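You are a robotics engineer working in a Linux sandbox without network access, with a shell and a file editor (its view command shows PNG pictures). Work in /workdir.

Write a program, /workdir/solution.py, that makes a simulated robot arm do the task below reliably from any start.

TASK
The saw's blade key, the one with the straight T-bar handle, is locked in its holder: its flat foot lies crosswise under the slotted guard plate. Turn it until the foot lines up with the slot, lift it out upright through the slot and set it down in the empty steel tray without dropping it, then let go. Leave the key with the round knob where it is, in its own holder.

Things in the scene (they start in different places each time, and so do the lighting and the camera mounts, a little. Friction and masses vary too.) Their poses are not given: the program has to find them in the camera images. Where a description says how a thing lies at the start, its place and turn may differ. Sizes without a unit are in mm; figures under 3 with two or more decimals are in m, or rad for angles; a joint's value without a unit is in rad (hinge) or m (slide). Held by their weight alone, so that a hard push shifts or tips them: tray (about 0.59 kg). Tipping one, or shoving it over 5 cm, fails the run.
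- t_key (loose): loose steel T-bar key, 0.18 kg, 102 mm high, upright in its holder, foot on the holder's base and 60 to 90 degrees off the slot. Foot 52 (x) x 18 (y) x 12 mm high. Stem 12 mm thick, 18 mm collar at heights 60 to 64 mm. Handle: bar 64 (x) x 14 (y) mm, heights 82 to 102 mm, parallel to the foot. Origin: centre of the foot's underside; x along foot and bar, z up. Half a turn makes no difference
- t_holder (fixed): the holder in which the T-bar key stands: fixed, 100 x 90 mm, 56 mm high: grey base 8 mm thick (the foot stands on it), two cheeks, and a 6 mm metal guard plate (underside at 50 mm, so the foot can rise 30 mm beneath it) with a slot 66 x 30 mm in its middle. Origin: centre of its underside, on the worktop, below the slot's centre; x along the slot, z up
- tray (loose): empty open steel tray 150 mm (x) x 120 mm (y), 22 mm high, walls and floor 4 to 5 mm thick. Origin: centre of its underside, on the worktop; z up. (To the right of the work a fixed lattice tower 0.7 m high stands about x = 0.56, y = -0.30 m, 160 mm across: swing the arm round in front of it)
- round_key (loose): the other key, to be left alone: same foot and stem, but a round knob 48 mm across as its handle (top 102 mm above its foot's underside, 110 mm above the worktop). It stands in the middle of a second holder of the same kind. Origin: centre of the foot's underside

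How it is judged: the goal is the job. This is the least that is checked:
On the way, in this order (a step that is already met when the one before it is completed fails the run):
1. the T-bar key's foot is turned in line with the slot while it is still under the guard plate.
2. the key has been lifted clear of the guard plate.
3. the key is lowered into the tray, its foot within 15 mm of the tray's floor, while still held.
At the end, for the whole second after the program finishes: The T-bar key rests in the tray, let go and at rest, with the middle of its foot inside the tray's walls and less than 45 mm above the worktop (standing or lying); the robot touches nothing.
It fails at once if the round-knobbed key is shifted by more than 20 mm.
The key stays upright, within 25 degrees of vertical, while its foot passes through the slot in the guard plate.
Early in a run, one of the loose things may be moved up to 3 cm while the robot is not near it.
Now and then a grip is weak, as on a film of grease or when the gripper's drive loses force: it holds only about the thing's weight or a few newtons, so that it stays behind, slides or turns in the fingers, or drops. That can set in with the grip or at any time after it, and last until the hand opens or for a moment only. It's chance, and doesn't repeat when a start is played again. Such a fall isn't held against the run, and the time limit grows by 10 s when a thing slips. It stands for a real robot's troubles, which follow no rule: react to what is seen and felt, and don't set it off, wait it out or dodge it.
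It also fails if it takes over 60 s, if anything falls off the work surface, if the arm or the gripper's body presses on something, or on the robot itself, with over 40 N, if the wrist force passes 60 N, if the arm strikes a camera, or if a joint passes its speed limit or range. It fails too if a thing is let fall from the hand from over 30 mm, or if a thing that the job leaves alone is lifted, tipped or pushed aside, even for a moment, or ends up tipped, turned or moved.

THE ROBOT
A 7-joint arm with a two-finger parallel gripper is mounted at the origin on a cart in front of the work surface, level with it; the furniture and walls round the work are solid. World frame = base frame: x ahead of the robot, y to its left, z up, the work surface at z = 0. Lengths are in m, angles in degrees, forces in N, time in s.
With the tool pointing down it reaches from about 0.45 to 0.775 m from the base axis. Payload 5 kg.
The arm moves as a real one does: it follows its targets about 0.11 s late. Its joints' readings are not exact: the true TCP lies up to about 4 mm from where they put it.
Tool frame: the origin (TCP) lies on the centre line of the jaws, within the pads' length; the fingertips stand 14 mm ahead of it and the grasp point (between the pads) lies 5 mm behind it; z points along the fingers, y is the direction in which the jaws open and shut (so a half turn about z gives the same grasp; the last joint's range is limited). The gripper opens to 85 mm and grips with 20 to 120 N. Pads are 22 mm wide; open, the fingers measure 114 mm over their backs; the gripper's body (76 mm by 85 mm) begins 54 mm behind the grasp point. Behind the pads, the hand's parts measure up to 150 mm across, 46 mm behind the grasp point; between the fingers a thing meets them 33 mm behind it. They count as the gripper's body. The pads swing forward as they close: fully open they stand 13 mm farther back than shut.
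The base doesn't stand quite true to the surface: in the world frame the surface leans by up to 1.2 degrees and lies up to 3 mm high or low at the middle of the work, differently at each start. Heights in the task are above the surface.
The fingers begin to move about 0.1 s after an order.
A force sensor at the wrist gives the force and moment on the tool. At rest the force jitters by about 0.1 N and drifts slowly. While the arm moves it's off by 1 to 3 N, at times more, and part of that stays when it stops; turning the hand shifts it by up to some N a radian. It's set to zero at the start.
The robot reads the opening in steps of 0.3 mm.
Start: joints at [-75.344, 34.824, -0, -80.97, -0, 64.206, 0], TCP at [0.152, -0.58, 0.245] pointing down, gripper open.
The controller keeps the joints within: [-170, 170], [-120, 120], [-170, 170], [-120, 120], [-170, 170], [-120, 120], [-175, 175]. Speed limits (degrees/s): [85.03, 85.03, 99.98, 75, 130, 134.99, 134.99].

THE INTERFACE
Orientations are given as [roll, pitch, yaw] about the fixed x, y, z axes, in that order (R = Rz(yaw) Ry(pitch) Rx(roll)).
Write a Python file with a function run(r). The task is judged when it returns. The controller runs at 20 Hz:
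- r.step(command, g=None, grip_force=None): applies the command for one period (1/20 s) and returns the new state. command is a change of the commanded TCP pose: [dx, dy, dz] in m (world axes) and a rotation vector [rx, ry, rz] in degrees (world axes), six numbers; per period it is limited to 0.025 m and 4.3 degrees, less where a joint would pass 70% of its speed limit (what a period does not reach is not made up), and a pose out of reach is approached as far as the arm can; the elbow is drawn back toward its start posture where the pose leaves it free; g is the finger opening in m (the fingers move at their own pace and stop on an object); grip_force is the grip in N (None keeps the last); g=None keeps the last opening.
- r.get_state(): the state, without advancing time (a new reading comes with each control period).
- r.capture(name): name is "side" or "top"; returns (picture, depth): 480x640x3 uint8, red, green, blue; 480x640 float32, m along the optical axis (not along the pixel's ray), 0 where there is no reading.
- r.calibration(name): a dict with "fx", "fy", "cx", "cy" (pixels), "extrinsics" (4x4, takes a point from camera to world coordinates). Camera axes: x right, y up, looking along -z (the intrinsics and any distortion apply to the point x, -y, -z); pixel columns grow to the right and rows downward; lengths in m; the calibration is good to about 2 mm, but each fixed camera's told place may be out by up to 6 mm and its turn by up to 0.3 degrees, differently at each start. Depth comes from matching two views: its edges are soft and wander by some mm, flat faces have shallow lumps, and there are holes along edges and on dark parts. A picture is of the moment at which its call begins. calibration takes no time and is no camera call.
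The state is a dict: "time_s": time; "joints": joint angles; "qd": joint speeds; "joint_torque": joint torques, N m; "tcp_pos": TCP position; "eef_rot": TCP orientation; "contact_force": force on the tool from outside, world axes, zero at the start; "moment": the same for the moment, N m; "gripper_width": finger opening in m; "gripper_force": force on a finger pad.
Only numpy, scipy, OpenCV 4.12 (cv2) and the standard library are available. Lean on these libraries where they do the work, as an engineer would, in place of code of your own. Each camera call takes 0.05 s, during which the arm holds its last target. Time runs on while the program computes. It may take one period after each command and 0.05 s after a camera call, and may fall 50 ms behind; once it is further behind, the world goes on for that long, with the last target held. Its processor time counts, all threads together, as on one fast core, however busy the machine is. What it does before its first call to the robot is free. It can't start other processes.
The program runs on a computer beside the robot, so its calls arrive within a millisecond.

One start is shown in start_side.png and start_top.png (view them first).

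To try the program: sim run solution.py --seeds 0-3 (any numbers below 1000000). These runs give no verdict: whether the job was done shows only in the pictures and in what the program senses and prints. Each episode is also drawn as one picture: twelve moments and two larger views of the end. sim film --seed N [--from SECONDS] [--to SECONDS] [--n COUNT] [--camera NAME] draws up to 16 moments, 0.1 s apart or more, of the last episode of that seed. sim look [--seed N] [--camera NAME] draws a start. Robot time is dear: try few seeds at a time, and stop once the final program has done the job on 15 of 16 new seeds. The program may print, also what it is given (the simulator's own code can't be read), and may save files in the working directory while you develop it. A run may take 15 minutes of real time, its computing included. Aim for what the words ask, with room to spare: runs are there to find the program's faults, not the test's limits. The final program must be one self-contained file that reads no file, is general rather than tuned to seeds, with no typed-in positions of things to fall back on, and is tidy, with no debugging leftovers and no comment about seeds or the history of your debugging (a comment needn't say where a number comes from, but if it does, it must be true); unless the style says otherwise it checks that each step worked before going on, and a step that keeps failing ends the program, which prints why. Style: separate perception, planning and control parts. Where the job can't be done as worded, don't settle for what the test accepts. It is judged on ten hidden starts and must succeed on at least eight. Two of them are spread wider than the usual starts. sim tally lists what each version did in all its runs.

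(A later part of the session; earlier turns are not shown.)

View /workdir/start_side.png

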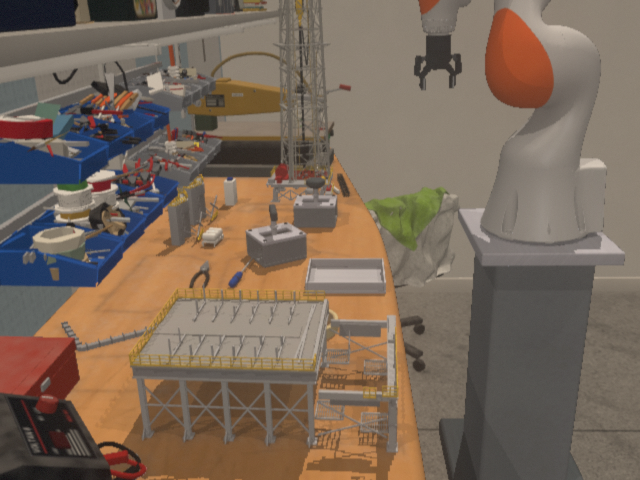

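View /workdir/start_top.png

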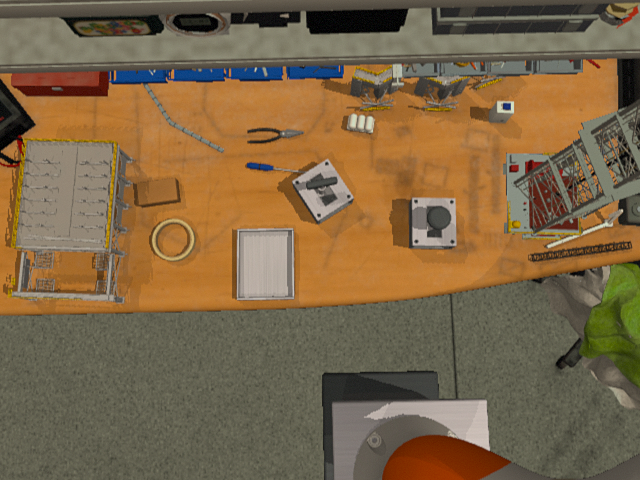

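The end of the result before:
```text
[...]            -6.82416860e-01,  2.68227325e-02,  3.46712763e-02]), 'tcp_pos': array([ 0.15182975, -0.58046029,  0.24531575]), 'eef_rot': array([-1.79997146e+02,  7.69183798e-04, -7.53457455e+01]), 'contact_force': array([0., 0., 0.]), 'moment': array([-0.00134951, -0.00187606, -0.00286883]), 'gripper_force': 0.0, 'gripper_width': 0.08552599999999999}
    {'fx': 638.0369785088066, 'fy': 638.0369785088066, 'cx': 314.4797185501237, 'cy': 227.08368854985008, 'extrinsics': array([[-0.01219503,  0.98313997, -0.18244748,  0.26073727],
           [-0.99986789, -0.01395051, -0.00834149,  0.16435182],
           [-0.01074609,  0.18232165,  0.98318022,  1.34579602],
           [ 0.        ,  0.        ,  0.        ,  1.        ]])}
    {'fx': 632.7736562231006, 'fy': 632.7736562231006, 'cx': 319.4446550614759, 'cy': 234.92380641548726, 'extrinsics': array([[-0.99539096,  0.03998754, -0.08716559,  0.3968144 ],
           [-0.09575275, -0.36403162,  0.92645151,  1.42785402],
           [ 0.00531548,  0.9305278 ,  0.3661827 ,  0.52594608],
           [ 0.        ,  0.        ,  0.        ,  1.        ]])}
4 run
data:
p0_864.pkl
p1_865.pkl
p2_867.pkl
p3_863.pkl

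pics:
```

```bash
cd /workdir; cat > viz.py <<'E'
import numpy as np, pickle, glob, cv2
def cloud(dep,c):
    v,u=np.mgrid[:480,:640]
    P=np.stack([(u-c['cx'])/c['fx']*dep,-(v-c['cy'])/c['fy']*dep,-dep],-1)
    E=c['extrinsics']; return P@E[:3,:3].T+E[:3,3]
if __name__=='__main__':
  rows=[];rows2=[]
  for f in sorted(glob.glob('data/p*.pkl')):
    d=pickle.load(open(f,'rb'))
    im,dep=d['top'][0]; W=cloud(dep,d['top_cal'])
    z=cv2.applyColorMap(np.clip((W[...,2]+.01)/.13*255,0,255).astype('u1'),cv2.COLORMAP_TURBO); z[dep==0]=0
    rows.append(np.hstack([cv2.resize(a[120:320,180:520],None,fx=2.5,fy=2.5,interpolation=cv2.INTER_NEAREST) for a in(im[...,::-1],z)]))
    ds=np.array([x[1] for x in d['top']]); print(np.median(np.abs(ds[0]-ds[1])), np.abs(d['top'][0][0].astype(int)-d['top'][1][0]).mean())
    im,dep=d['side'][0]; W=cloud(dep,d['side_cal'])
    z=cv2.applyColorMap(np.clip((W[...,2]+.01)/.13*255,0,255).astype('u1'),cv2.COLORMAP_TURBO); z[dep==0]=0
    rows2.append(np.hstack([cv2.resize(a[160:320,200:430],None,fx=3,fy=3,interpolation=cv2.INTER_NEAREST) for a in(im[...,::-1],z)]))
  cv2.imwrite('a.png',np.vstack(rows));cv2.imwrite('b.png',np.vstack(rows2))
E
python3 viz.py
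```

View /workdir/a.png

View /workdir/b.png

```text
0.0036732554 1.5847026909722222
0.0036418438 1.6119053819444444
0.0037329197 1.592394748263889
0.0035646558 1.585988498263889
```

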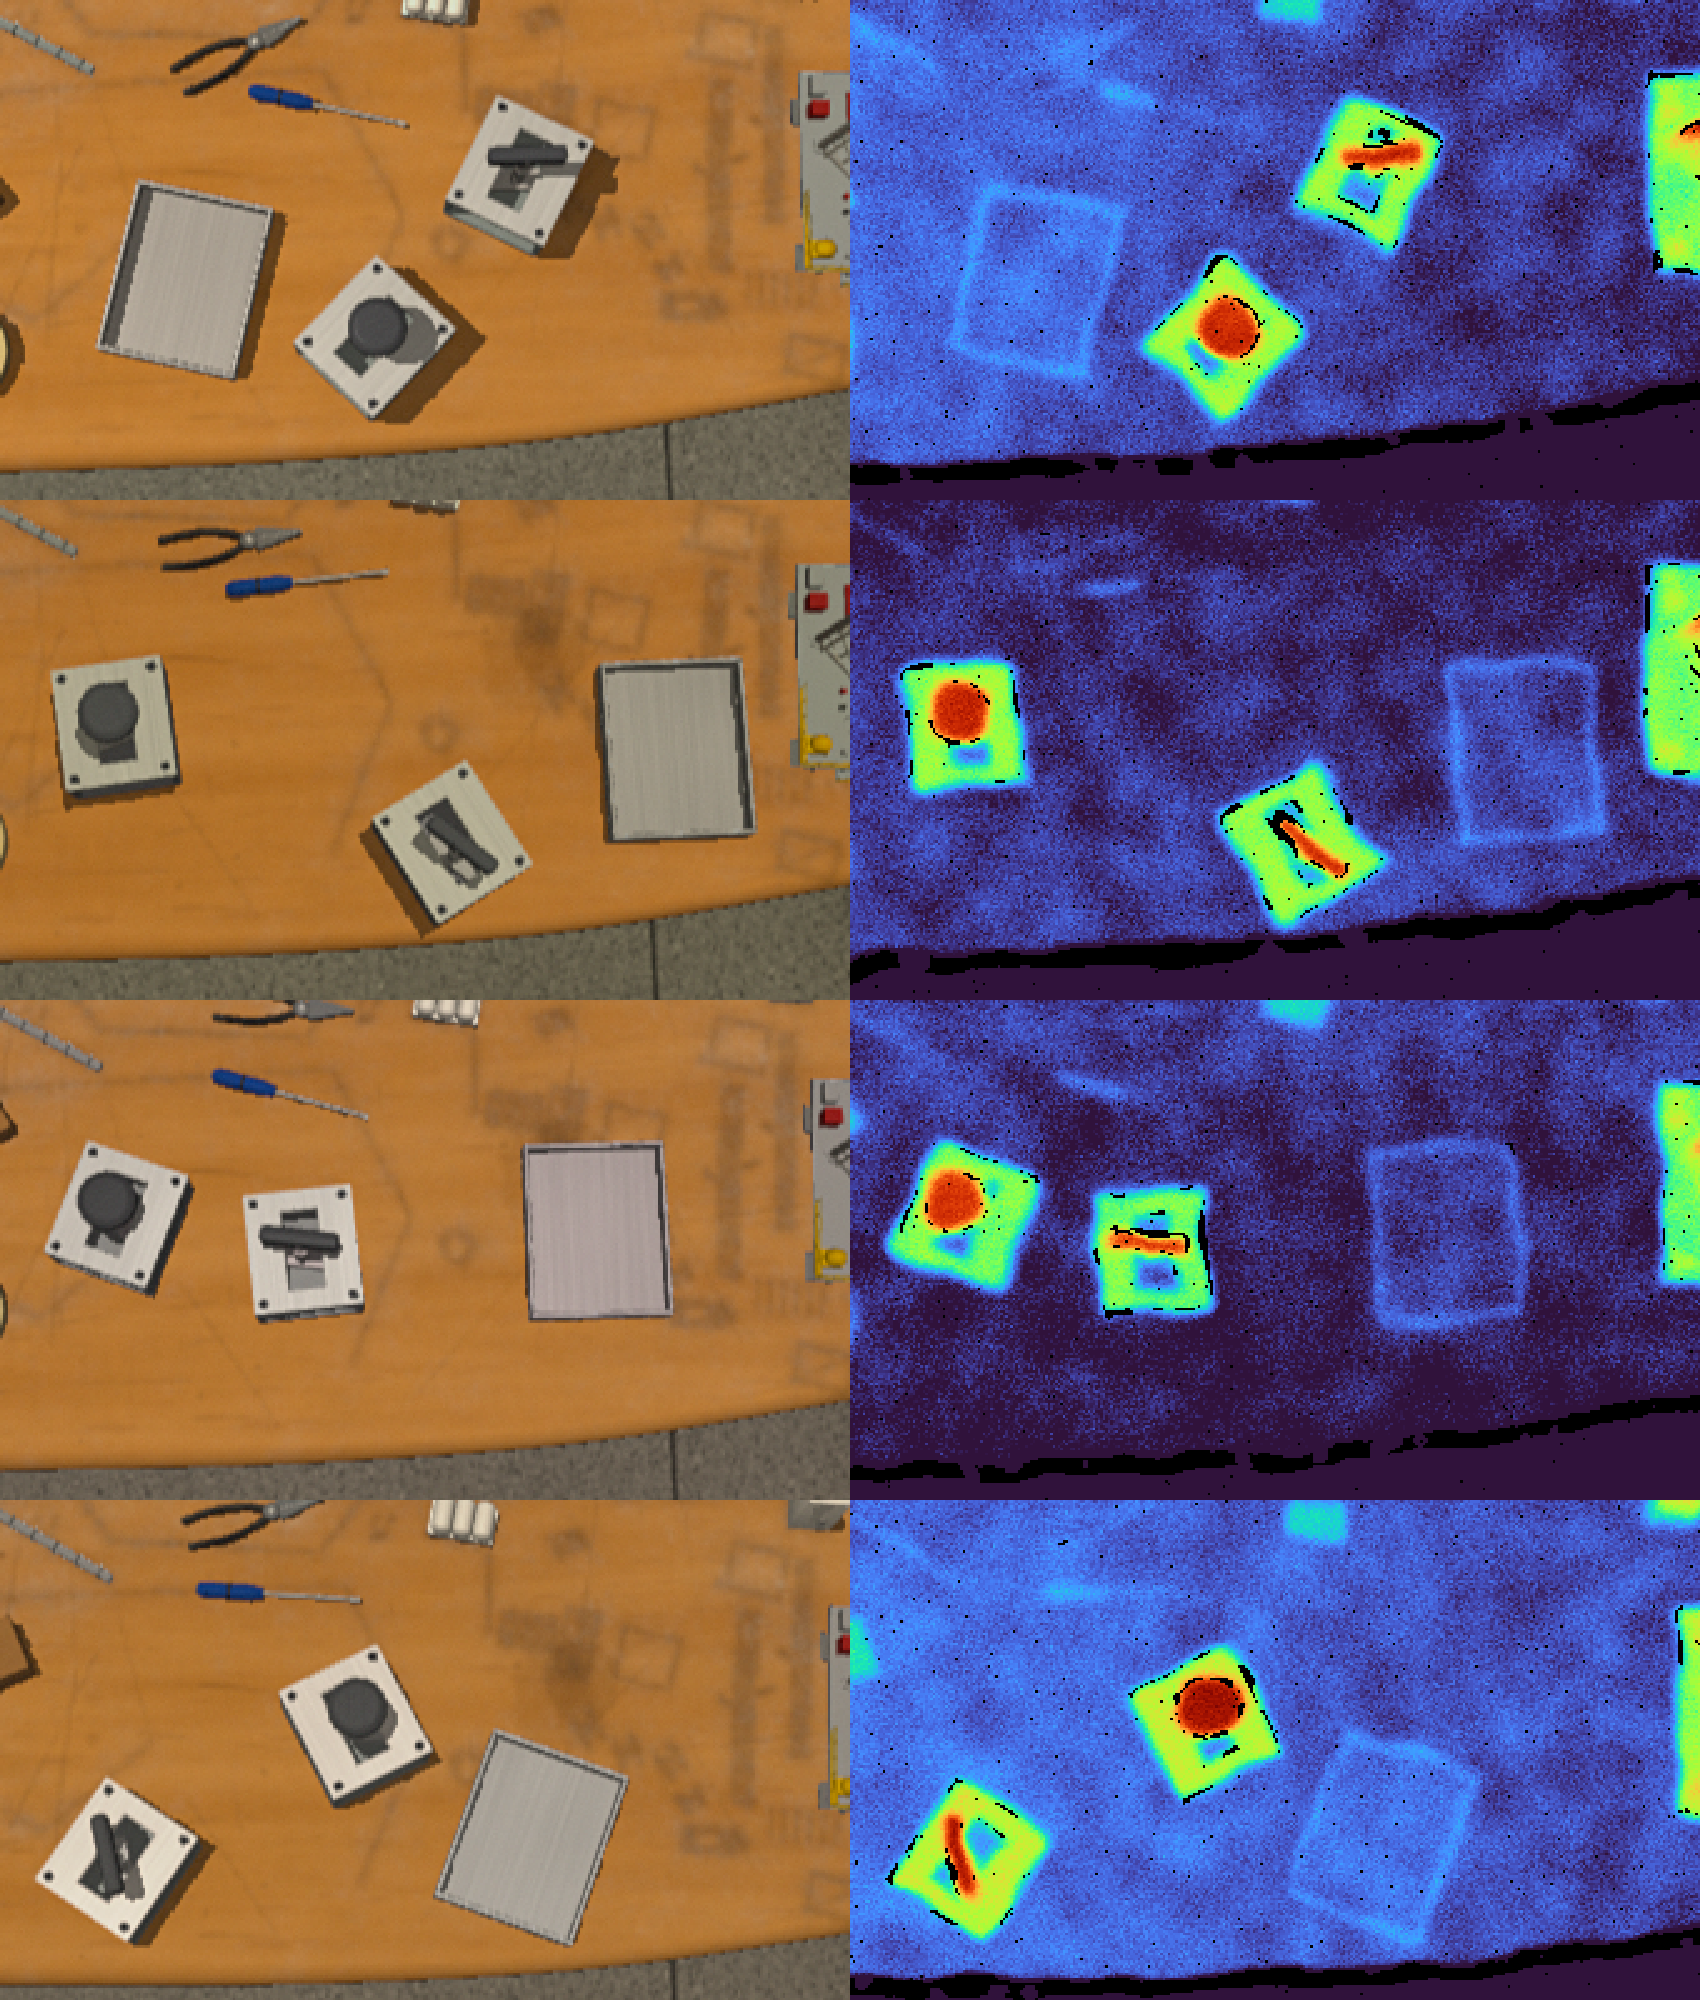

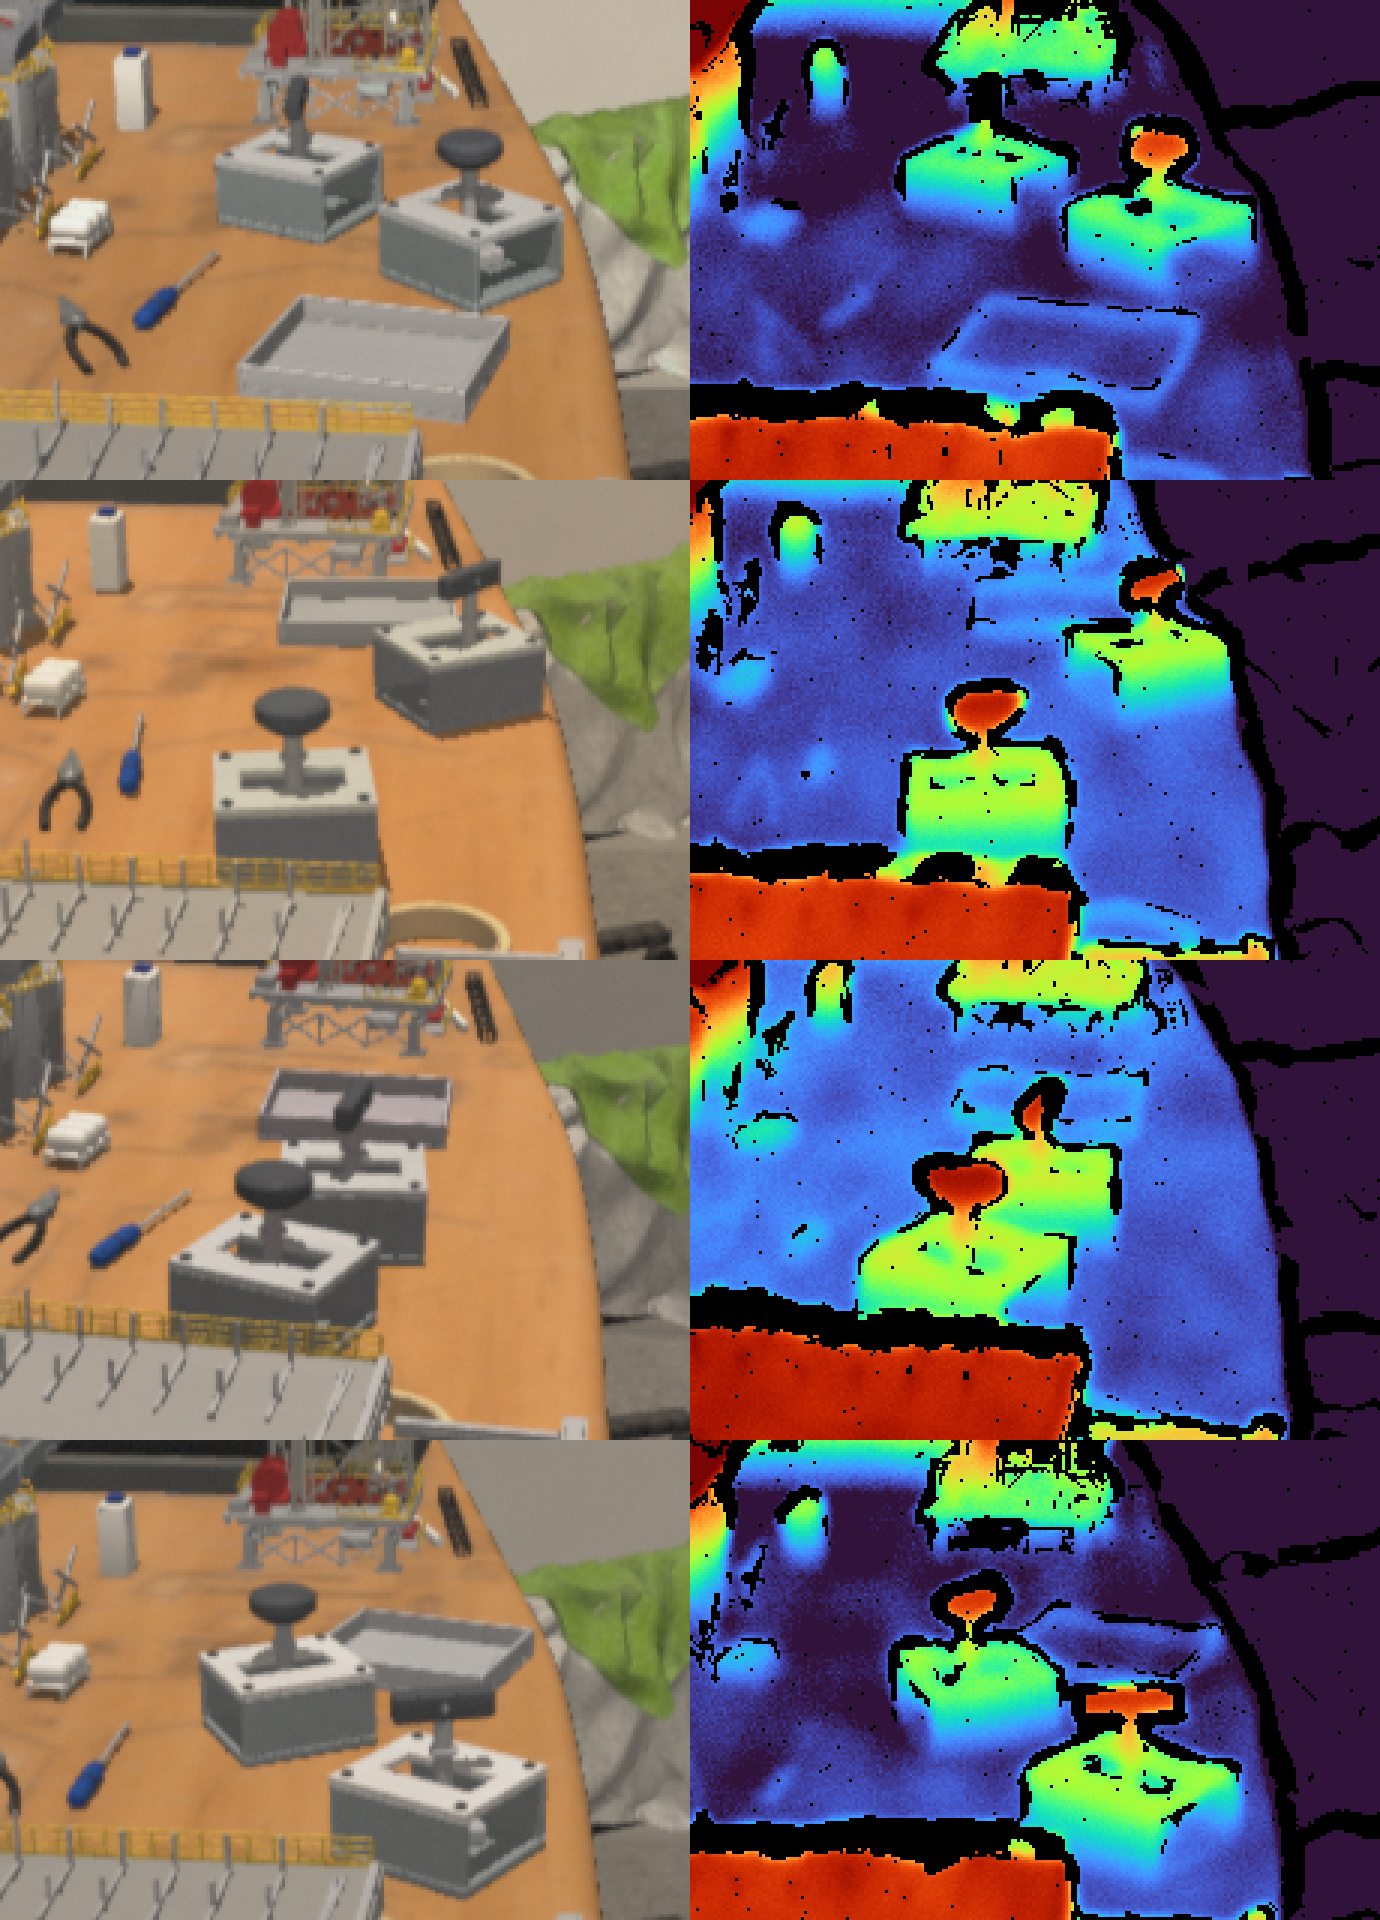

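```bash
cd /workdir; cat > v2.py <<'E'
from viz import *
out=[];hm=[]
for f in sorted(glob.glob('data/p*.pkl')):
    d=pickle.load(open(f,'rb'))
    H=np.full((500,450),-.05)
    for n in('top','side'):
        dep=np.median([x[1] for x in d[n]],0);W=cloud(dep,d[n+'_cal'])
        m=(dep>0)&(W[...,0]>.45)&(W[...,0]<.75)&(W[...,1]>-.2)&(W[...,1]<.35)&(abs(W[...,2])<.025)
        P=W[m]
        for i in range(6):
            A=np.c_[P[:,0]-.58,P[:,1]-.08,np.ones(len(P))];c=np.linalg.lstsq(A,P[:,2],rcond=None)[0];e=P[:,2]-A@c;P=P[abs(e)<2.2*e.std()]
        print(f,n,np.degrees(c[:2]).round(2),(c[2]*1e3).round(1),e.std())
        P=W[(dep>0)&(W[...,2]<.8)];i=((1.0-P[:,0])/.002).astype(int);j=((.7-P[:,1])/.003).astype(int);k=(i>=0)&(i<500)&(j>=0)&(j<450)
        np.maximum.at(H,(i[k],j[k]),P[k,2])
        if n=='side':
          for z in np.arange(0.05,.75,.1):
            Q=P[(abs(P[:,2]-z)<.05)&(abs(P[:,0]-.56)<.2)&(abs(P[:,1]+.3)<.14)&(P[:,2]>.03)]
            if len(Q) and 'p0' in f:print(round(z,2),np.percentile(Q[:,:2],[1,99],axis=0).round(3).T.tolist())
    hm.append(cv2.resize(cv2.applyColorMap(np.clip((H+.05)/.5*255,0,255).astype('u1'),cv2.COLORMAP_TURBO),(675,500)))
cv2.imwrite('a.png',np.vstack([np.hstack(hm[:2]),np.hstack(hm[2:])]))
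for f,(u,v) in zip(sorted(glob.glob('data/p*.pkl')),[(387,190),(360,257),(302,220),(227,264)]):
    d=pickle.load(open(f,'rb'));im=np.mean([x[0] for x in d['top']],0).astype('u1')
    out.append(cv2.resize(im[v-40:v+40,u-40:u+40,::-1],None,fx=8,fy=8,interpolation=cv2.INTER_CUBIC))
cv2.imwrite('b.png',np.vstack([np.hstack(out[:2]),np.hstack(out[2:])]))
E
python3 v2.py
```

View /workdir/a.png

View /workdir/b.png

```text
data/p0_864.pkl top [0.18 1.08] -0.0 0.002262923612738873
data/p0_864.pkl side [-0.06  1.09] -6.1 0.002963040894474905
0.05 [[0.5, 0.757], [-0.396, -0.203]]
0.15 [[0.526, 0.621], [-0.435, -0.256]]
0.25 [[0.515, 0.624], [-0.389, -0.259]]
0.35 [[0.532, 0.598], [-0.397, -0.311]]
0.45 [[0.537, 0.737], [-0.429, -0.163]]
0.55 [[0.562, 0.717], [-0.34, -0.161]]
data/p1_865.pkl top [-1.18  0.05] -5.5 0.002177946483666041
data/p1_865.pkl side [-1.52 -0.08] 3.3 0.002003425672521212
data/p2_867.pkl top [ 1.14 -0.03] -5.6 0.002593889326957001
data/p2_867.pkl side [0.35 0.1 ] 8.2 0.0032217143477673246
data/p3_863.pkl top [-0.17  0.79] 4.1 0.002271406615798572
data/p3_863.pkl side [-1.39  0.74] -3.4 0.0025236214019685385
```

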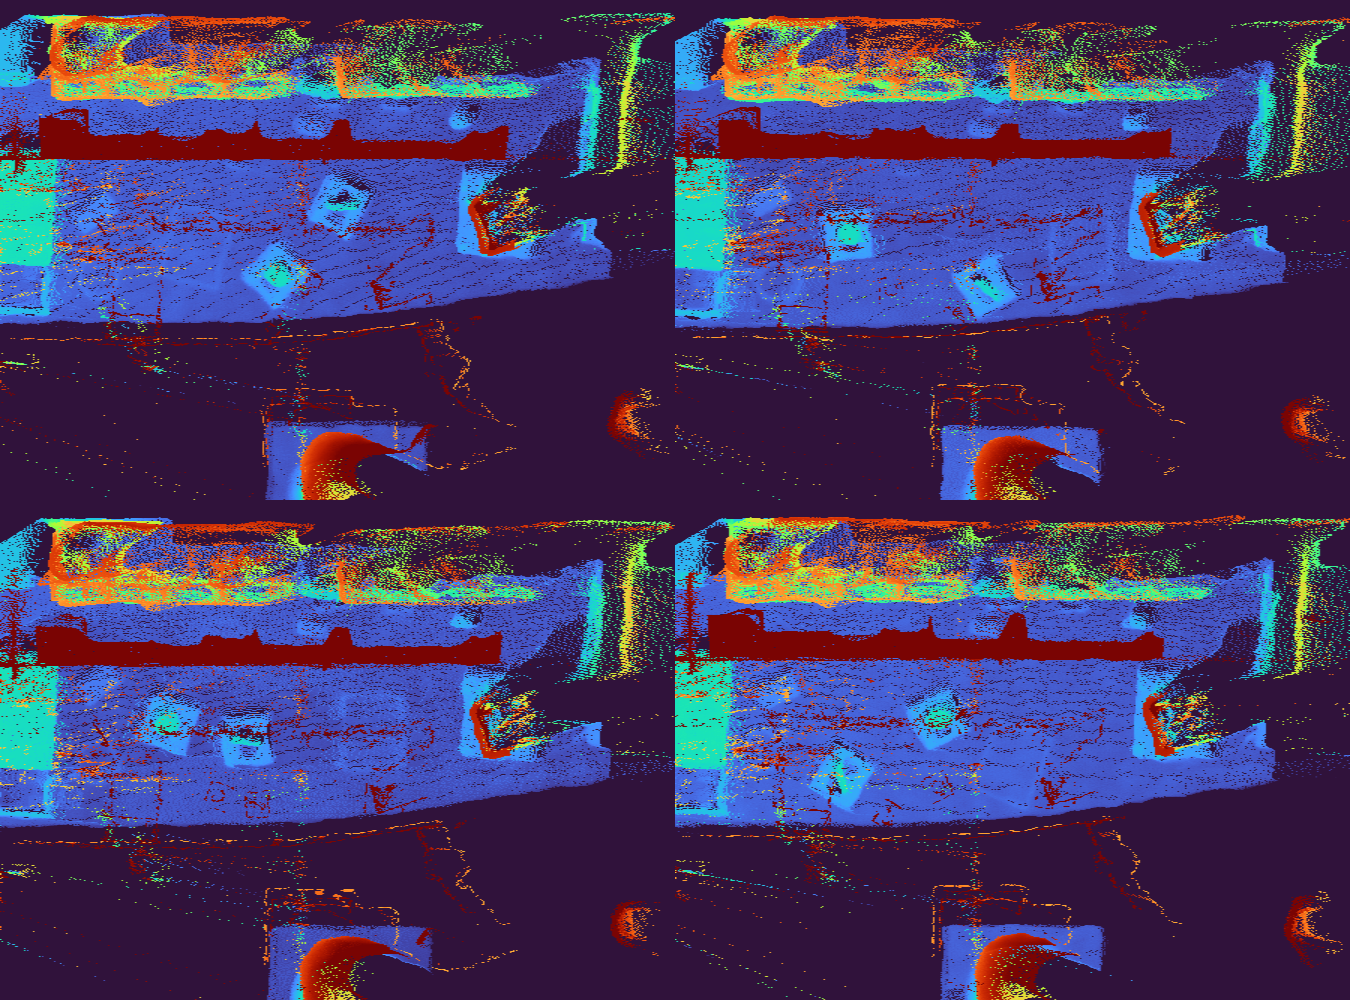

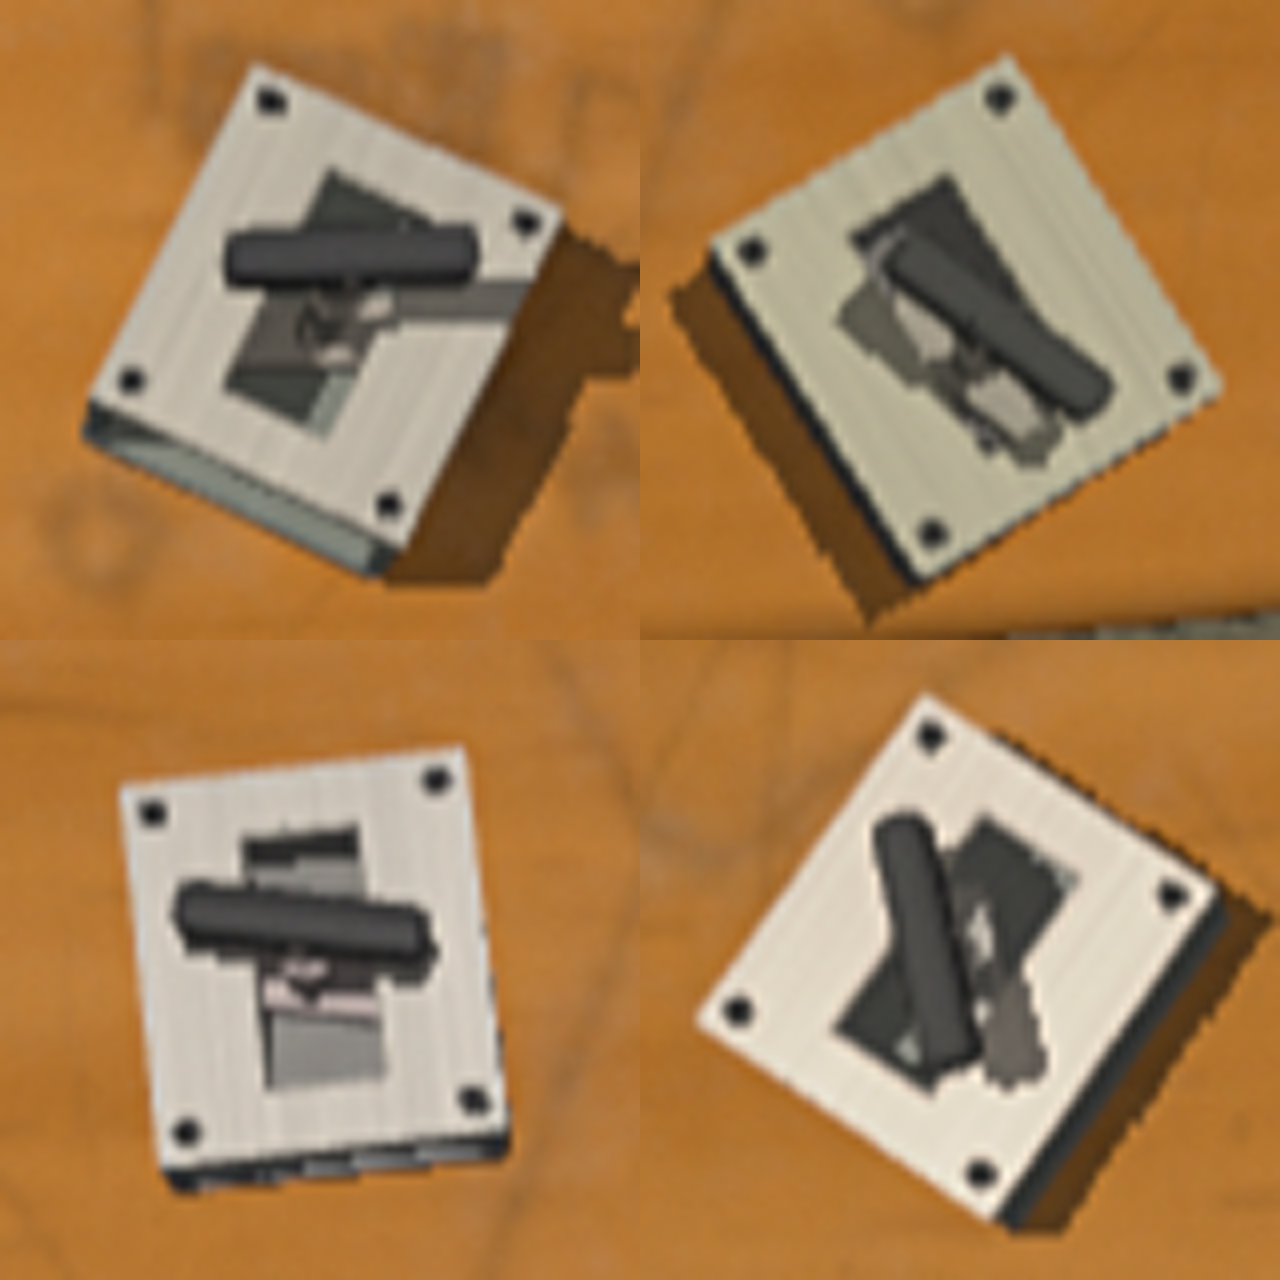

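```bash
cd /workdir; cat > v3.py <<'E'
from viz import *
o=[]
for f in sorted(glob.glob('data/p*.pkl'))[:2]:
    d=pickle.load(open(f,'rb'))
    I=np.zeros((700,700,3),'u1')
    for k in range(0,12): cv2.line(I,(k*67,0),(k*67,700),(60,60,60));cv2.line(I,(0,650-k*67),(700,650-k*67),(60,60,60))
    for n,col in(('top',(0,255,0)),('side',(0,128,255))):
        dep=d[n][0][1];W=cloud(dep,d[n+'_cal']);P=W[(dep>0)&(W[...,1]>-.15)&(W[...,1]<.4)]
        i=(650-P[:,2]*670).astype(int);j=(P[:,0]*670).astype(int);k=(i>=0)&(i<700)&(j>=0)&(j<700);I[i[k],j[k]]=col
    o.append(I)
cv2.imwrite('a.png',np.hstack(o))
E
python3 v3.py; sim look --seed 0 --camera foo; sim look --seed 0; ls pics
```

View /workdir/a.png

```text
picture: /workdir/pics/look_2.png
look_2.png
refused: cameras: side, top
```

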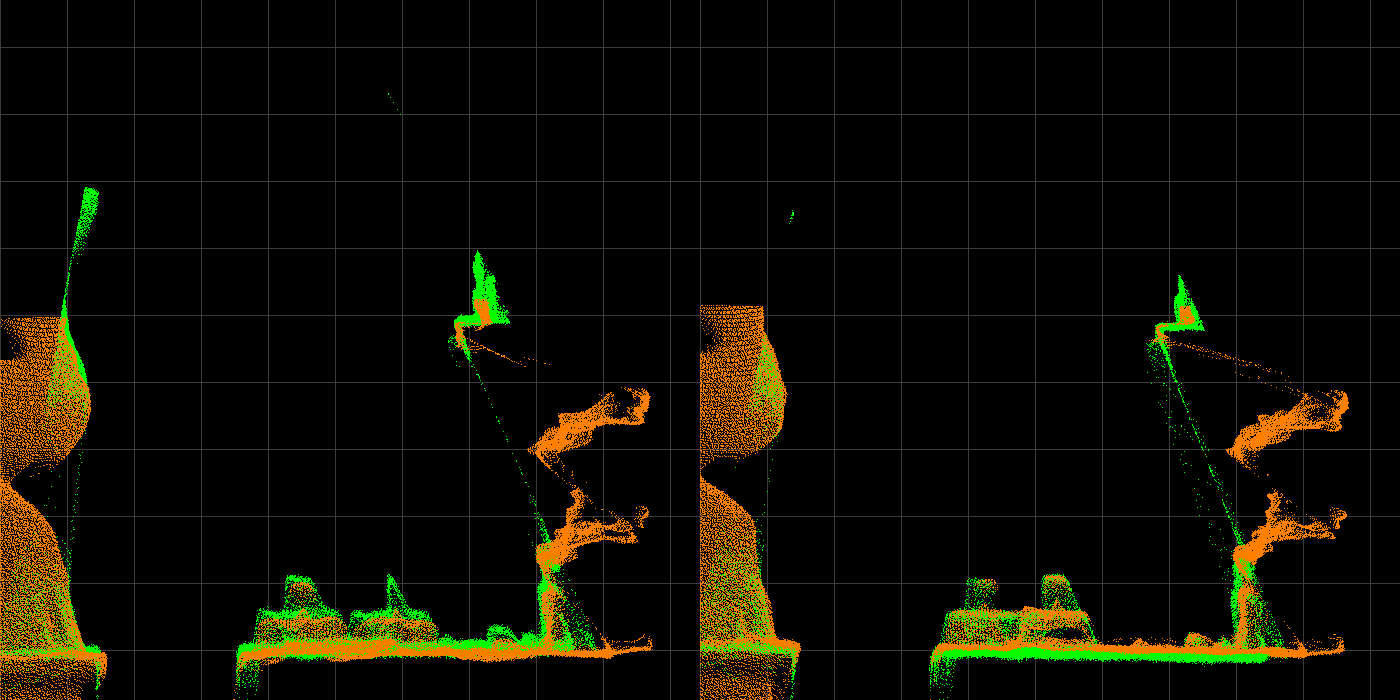

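```bash
cd /workdir; cat > perc.py <<'E'
from dataclasses import dataclass
import cv2
import numpy as np
from scipy import ndimage, optimize
cv2.setNumThreads(1)

PLATE = (0.100, 0.090); PLATE_TOP = 0.056; SLOT = (0.066, 0.030); SCREW = (0.042, 0.037)
TRAY = (0.150, 0.120); TRAY_TOP = 0.022
BAR = (0.064, 0.014)
WORK_MIDDLE = np.array([0.54, 0.08]); WORK_HALF = np.array([0.24, 0.40])

class Failure(Exception): pass

@dataclass
class Pose:
    xy: np.ndarray
    yaw: float
    score: float = 0.0

def unit(yaw): return np.array([np.cos(np.radians(yaw)), np.sin(np.radians(yaw))])

class View:
    def __init__(self, shots, cal, plane=None):
        self.cal = cal
        self.colour = np.mean([s[0] for s in shots], axis=0, dtype=np.float32)
        depths = np.array([s[1] for s in shots])
        count = (depths > 0).sum(0)
        self.depth = (depths.sum(0) / np.maximum(count, 1)).astype(np.float32)
        self.valid = count > 0
        v, u = np.indices(self.depth.shape, dtype=np.float32)
        rays = np.dstack([(u - cal['cx']) / cal['fx'], (cal['cy'] - v) / cal['fy'], -np.ones_like(u)])
        E = np.asarray(cal['extrinsics'])
        self.points = (rays * self.depth[..., None]) @ E[:3, :3].T + E[:3, 3]
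        self.plane = self._fit_plane() if plane is None else plane
        self.height = np.where(self.valid, self.points[..., 2] - self.surface(self.points[..., :2]), np.nan).astype(np.float32)

    def _fit_plane(self):
        p = self.points[::3, ::3][self.valid[::3, ::3]]
        p = p[(np.abs(p[:, :2] - WORK_MIDDLE) < WORK_HALF).all(1) & (np.abs(p[:, 2]) < 0.03)]
        A = np.c_[p[:, :2] - WORK_MIDDLE, np.ones(len(p))]
        return optimize.least_squares(lambda c: A @ c - p[:, 2], np.zeros(3), jac=lambda c: A, loss='cauchy', f_scale=0.003).x

    def surface(self, xy): return (xy - WORK_MIDDLE) @ self.plane[:2] + self.plane[2]

    def project(self, xy, h):
        E = np.asarray(self.cal['extrinsics'])
        p = np.concatenate([xy, (self.surface(xy) + h)[..., None]], -1)
        q = (p - E[:3, 3]) @ E[:3, :3]
        return (self.cal['cx'] - self.cal['fx'] * q[..., 0] / q[..., 2], self.cal['cy'] + self.cal['fy'] * q[..., 1] / q[..., 2])

class Plan:
    """A view resampled on a level grid at a height: rows along x, columns along y."""
    def __init__(self, view, centre, half, h, res):
        n = np.ceil(np.broadcast_to(half, 2) / res).astype(int)
        self.res = res
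        self.xy = np.asarray(centre) + res * np.moveaxis(np.mgrid[-n[0]:n[0] + 1, -n[1]:n[1] + 1], 0, -1)
        u, v = (a.astype(np.float32) for a in view.project(self.xy, h))
        self.colour = cv2.remap(view.colour, u, v, cv2.INTER_LINEAR)
        self.height = cv2.remap(view.height, u, v, cv2.INTER_NEAREST, borderValue=np.nan)

    def match(self, feature, model, radius, yaws, allowed=None):
        n = int(radius / self.res)
        grid = self.res * np.moveaxis(np.mgrid[-n:n + 1, -n:n + 1], 0, -1)
        best = Pose(None, 0, -np.inf)
        for yaw in yaws:
            t = model(grid @ unit(yaw), grid @ unit(yaw + 90)).astype(np.float32)
            s = cv2.filter2D(feature.astype(np.float32), -1, t, borderType=cv2.BORDER_REPLICATE)
            if allowed is not None: s[~allowed] = -np.inf
            i = np.unravel_index(s.argmax(), s.shape)
            if s[i] > best.score: best = Pose(self.xy[i], float(yaw), float(s[i]))
        return best

def box(x, y, size, grow=0.0):
    d = np.maximum(np.abs(x) - size[0] / 2, np.abs(y) - size[1] / 2) - grow
    return np.clip(0.5 - d / 0.002, 0, 1)
def disc(x, y, radius): return np.clip(0.5 - (np.hypot(x, y) - radius) / 0.002, 0, 1)
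def contrast(inside, outside): return inside / inside.sum() - outside / outside.sum()

def plate_model(x, y):
    edge = contrast(box(x, y, PLATE) - box(x, y, PLATE, -0.004), box(x, y, PLATE, 0.004) - box(x, y, PLATE))
    sx, sy = np.abs(x) - SCREW[0], np.abs(y) - SCREW[1]
    screws = contrast(disc(sx, sy, 0.007) - disc(sx, sy, 0.004), disc(sx, sy, 0.003))
    return (edge + screws) / 2
def bar_model(x, y): return contrast(box(x, y, BAR), box(x, y, BAR, 0.006) - box(x, y, BAR))
def tray_model(x, y): return contrast(box(x, y, TRAY), box(x, y, TRAY, 0.012) - box(x, y, TRAY))

def greyness(colour):
    return np.clip((colour[..., 2] + 1) / (colour[..., 0] + 1) * 2.5 - 1, 0, 1)

def find_holders(view):
    plan = Plan(view, WORK_MIDDLE, WORK_HALF, PLATE_TOP, 0.003)
    raised = ((plan.height > 0.04) & (plan.height < 0.13))
    raised = ndimage.binary_closing(raised, iterations=3).astype(np.float32)
    n=30; gx,gy=plan.res*np.mgrid[-n:n+1,-n:n+1]
    s = cv2.filter2D(raised, -1, contrast(disc(gx,gy,.048), disc(gx,gy,.085)-disc(gx,gy,.06)))
    peaks = np.argwhere((s == ndimage.maximum_filter(s, 25)) & (s > 0.4))
    out = []
    for i in map(tuple, peaks):
        near = Plan(view, plan.xy[i], 0.09, PLATE_TOP, 0.002)
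        p = near.match(near.colour[..., 2], plate_model, 0.072, np.arange(-90, 90, 4))
        near = Plan(view, p.xy, 0.075, PLATE_TOP, 0.001)
        p = near.match(near.colour[..., 2], plate_model, 0.072, p.yaw + np.arange(-4, 4.1, 0.5))
        q = near.match(near.colour[..., 2], plate_model, 0.072, p.yaw+90 + np.arange(-4, 4.1, 1))
        p.score /= np.percentile(near.colour[..., 2],90)
        hi = view.points[(view.height > 0.088) & (view.height < 0.13)][:, :2]
        hi = hi[np.linalg.norm(hi - p.xy, axis=1) < 0.065]
        print('  cand', s[i].round(2), p, round(q.score/np.percentile(near.colour[..., 2],90),2), len(hi), np.sqrt(np.linalg.eigvalsh(np.cov(hi.T))).round(4) if len(hi) > 3 else 0)
        out.append((p, np.linalg.eigvalsh(np.cov(hi.T))[0] if len(hi)>3 else 1))
    out = sorted(out, key=lambda a: -a[0].score)[:2]
    return [a[0] for a in sorted(out, key=lambda a: a[1])]

def find_bar(view, xy, top):
    plan = Plan(view, xy, 0.08, top - 0.006, 0.001)
    high = np.clip((np.nan_to_num(plan.height, nan=top - 0.025) - top + 0.04) / 0.03, 0, 1)
    v = plan.colour.max(-1)
    dark = np.clip(1.5 - 2*v / np.percentile(v, 80), 0, 1)
    return plan.match(dark + high, bar_model, 0.042, np.arange(-90, 90, 3))

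def find_tray(view):
    plan = Plan(view, WORK_MIDDLE, WORK_HALF, TRAY_TOP * 0.75, 0.003)
    f = greyness(plan.colour) * (np.abs(np.nan_to_num(plan.height) - 0.01) < 0.025)
    return plan.match(f, tray_model, 0.115, np.arange(-90, 90, 3))
E
cat > t1.py <<'E'
from perc import *
import pickle,glob,time
def rect(im,view,p,size,h,col):
    c=np.array([p.xy+a*size[0]/2*unit(p.yaw)+b*size[1]/2*unit(p.yaw+90) for a,b in((1,1),(1,-1),(-1,-1),(-1,1))])
    u,v=view.project(c,h);cv2.polylines(im,[((np.c_[u,v]+.5)*3-.5).round().astype('i4')],True,col,1)
o=[]
for f in sorted(glob.glob('data/p*.pkl')):
    d=pickle.load(open(f,'rb'));t=time.process_time();T=[]
    v=View(d['top'][:2],d['top_cal']);T+=[time.process_time()-t];h,r=find_holders(v);T+=[time.process_time()-t];b=find_bar(v,h.xy,.11);T+=[time.process_time()-t];tr=find_tray(v);T+=[time.process_time()-t]
    print(b,tr,np.round(T,2),(b.xy-h.xy).round(4))
    im=cv2.resize(v.colour.astype('u1')[...,::-1],None,fx=3,fy=3,interpolation=cv2.INTER_CUBIC)
    rect(im,v,h,PLATE,.056,(0,255,0));rect(im,v,h,SLOT,.056,(0,255,0));rect(im,v,r,PLATE,.056,(0,0,255));rect(im,v,b,BAR,.104,(255,255,0));rect(im,v,tr,TRAY,.022,(255,0,0))
    o.append(im[420:960,560:1500])
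cv2.imwrite('a.png',np.vstack([np.hstack(o[:2]),np.hstack(o[2:4])]))
E
python3 t1.py
```

View /workdir/a.png

```text
  cand 0.91 Pose(xy=array([0.447, 0.146]), yaw=-45.0, score=np.float32(0.47611818)) 0.23 405 [0.0108 0.0122]
  cand 0.7 Pose(xy=array([ 0.519, -0.346]), yaw=-79.5, score=np.float32(0.17459892)) 0.16 158 [0.0143 0.0309]
  cand 0.81 Pose(xy=array([0.584, 0.02 ]), yaw=-28.0, score=np.float32(0.47804347)) 0.23 192 [0.0042 0.0169]
  cand 0.63 Pose(xy=array([ 0.608, -0.261]), yaw=-6.0, score=np.float32(0.14122988)) 0.13 291 [0.0182 0.0203]
Pose(xy=array([0.583, 0.018]), yaw=-90.0, score=1.062974452972412) Pose(xy=array([0.507, 0.305]), yaw=-15.0, score=0.9154371023178101) [0.03 0.58 0.68 0.8 ] [-0.001 -0.002]
  cand 0.93 Pose(xy=array([0.428, 0.08 ]), yaw=31.0, score=np.float32(0.50157505)) 0.23 155 [0.0033 0.0161]
  cand 0.69 Pose(xy=array([ 0.513, -0.341]), yaw=-78.5, score=np.float32(0.18045512)) 0.17 292 [0.0139 0.028 ]
  cand 0.91 Pose(xy=array([0.53 , 0.353]), yaw=7.5, score=np.float32(0.496069)) 0.23 419 [0.011  0.0121]
  cand 0.62 Pose(xy=array([ 0.607, -0.26 ]), yaw=85.5, score=np.float32(0.15412527)) 0.15 258 [0.0163 0.0242]
Pose(xy=array([0.419, 0.078]), yaw=51.0, score=1.0077601671218872) Pose(xy=array([ 0.507, -0.112]), yaw=3.0, score=0.8687589168548584) [0.02 0.57 0.67 0.79] [-0.009 -0.002]
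  cand 0.84 Pose(xy=array([0.519, 0.204]), yaw=6.0, score=np.float32(0.50150764)) 0.23 147 [0.0034 0.0179]
  cand 0.66 Pose(xy=array([ 0.535, -0.411]), yaw=-80.5, score=np.float32(0.18527071)) 0.18 41 [0.0128 0.0335]
  cand 0.92 Pose(xy=array([0.551, 0.359]), yaw=-20.5, score=np.float32(0.50716287)) 0.23 424 [0.0116 0.0126]
  cand 0.55 Pose(xy=array([ 0.61 , -0.273]), yaw=85.5, score=np.float32(0.14870447)) 0.13 264 [0.0189 0.0251]
Pose(xy=array([0.515, 0.205]), yaw=84.0, score=1.0730445384979248) Pose(xy=array([ 0.54 , -0.046]), yaw=0.0, score=0.8699467778205872) [0.03 0.54 0.64 0.77] [-0.004  0.001]
  cand 0.85 Pose(xy=array([0.446, 0.365]), yaw=-33.5, score=np.float32(0.53600574)) 0.25 166 [0.0034 0.0175]
  cand 0.65 Pose(xy=array([ 0.518, -0.35 ]), yaw=-79.0, score=np.float32(0.18418005)) 0.17 223 [0.0157 0.0262]
  cand 0.95 Pose(xy=array([0.56 , 0.173]), yaw=27.0, score=np.float32(0.518565)) 0.23 445 [0.0111 0.0128]
  cand 0.58 Pose(xy=array([ 0.61 , -0.267]), yaw=86.0, score=np.float32(0.13458061)) 0.14 262 [0.0175 0.0211]
Pose(xy=array([0.443, 0.365]), yaw=15.0, score=1.1005244255065918) Pose(xy=array([0.471, 0.026]), yaw=-21.0, score=0.9178262948989868) [0.02 0.55 0.65 0.77] [-0.003  0.   ]
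```

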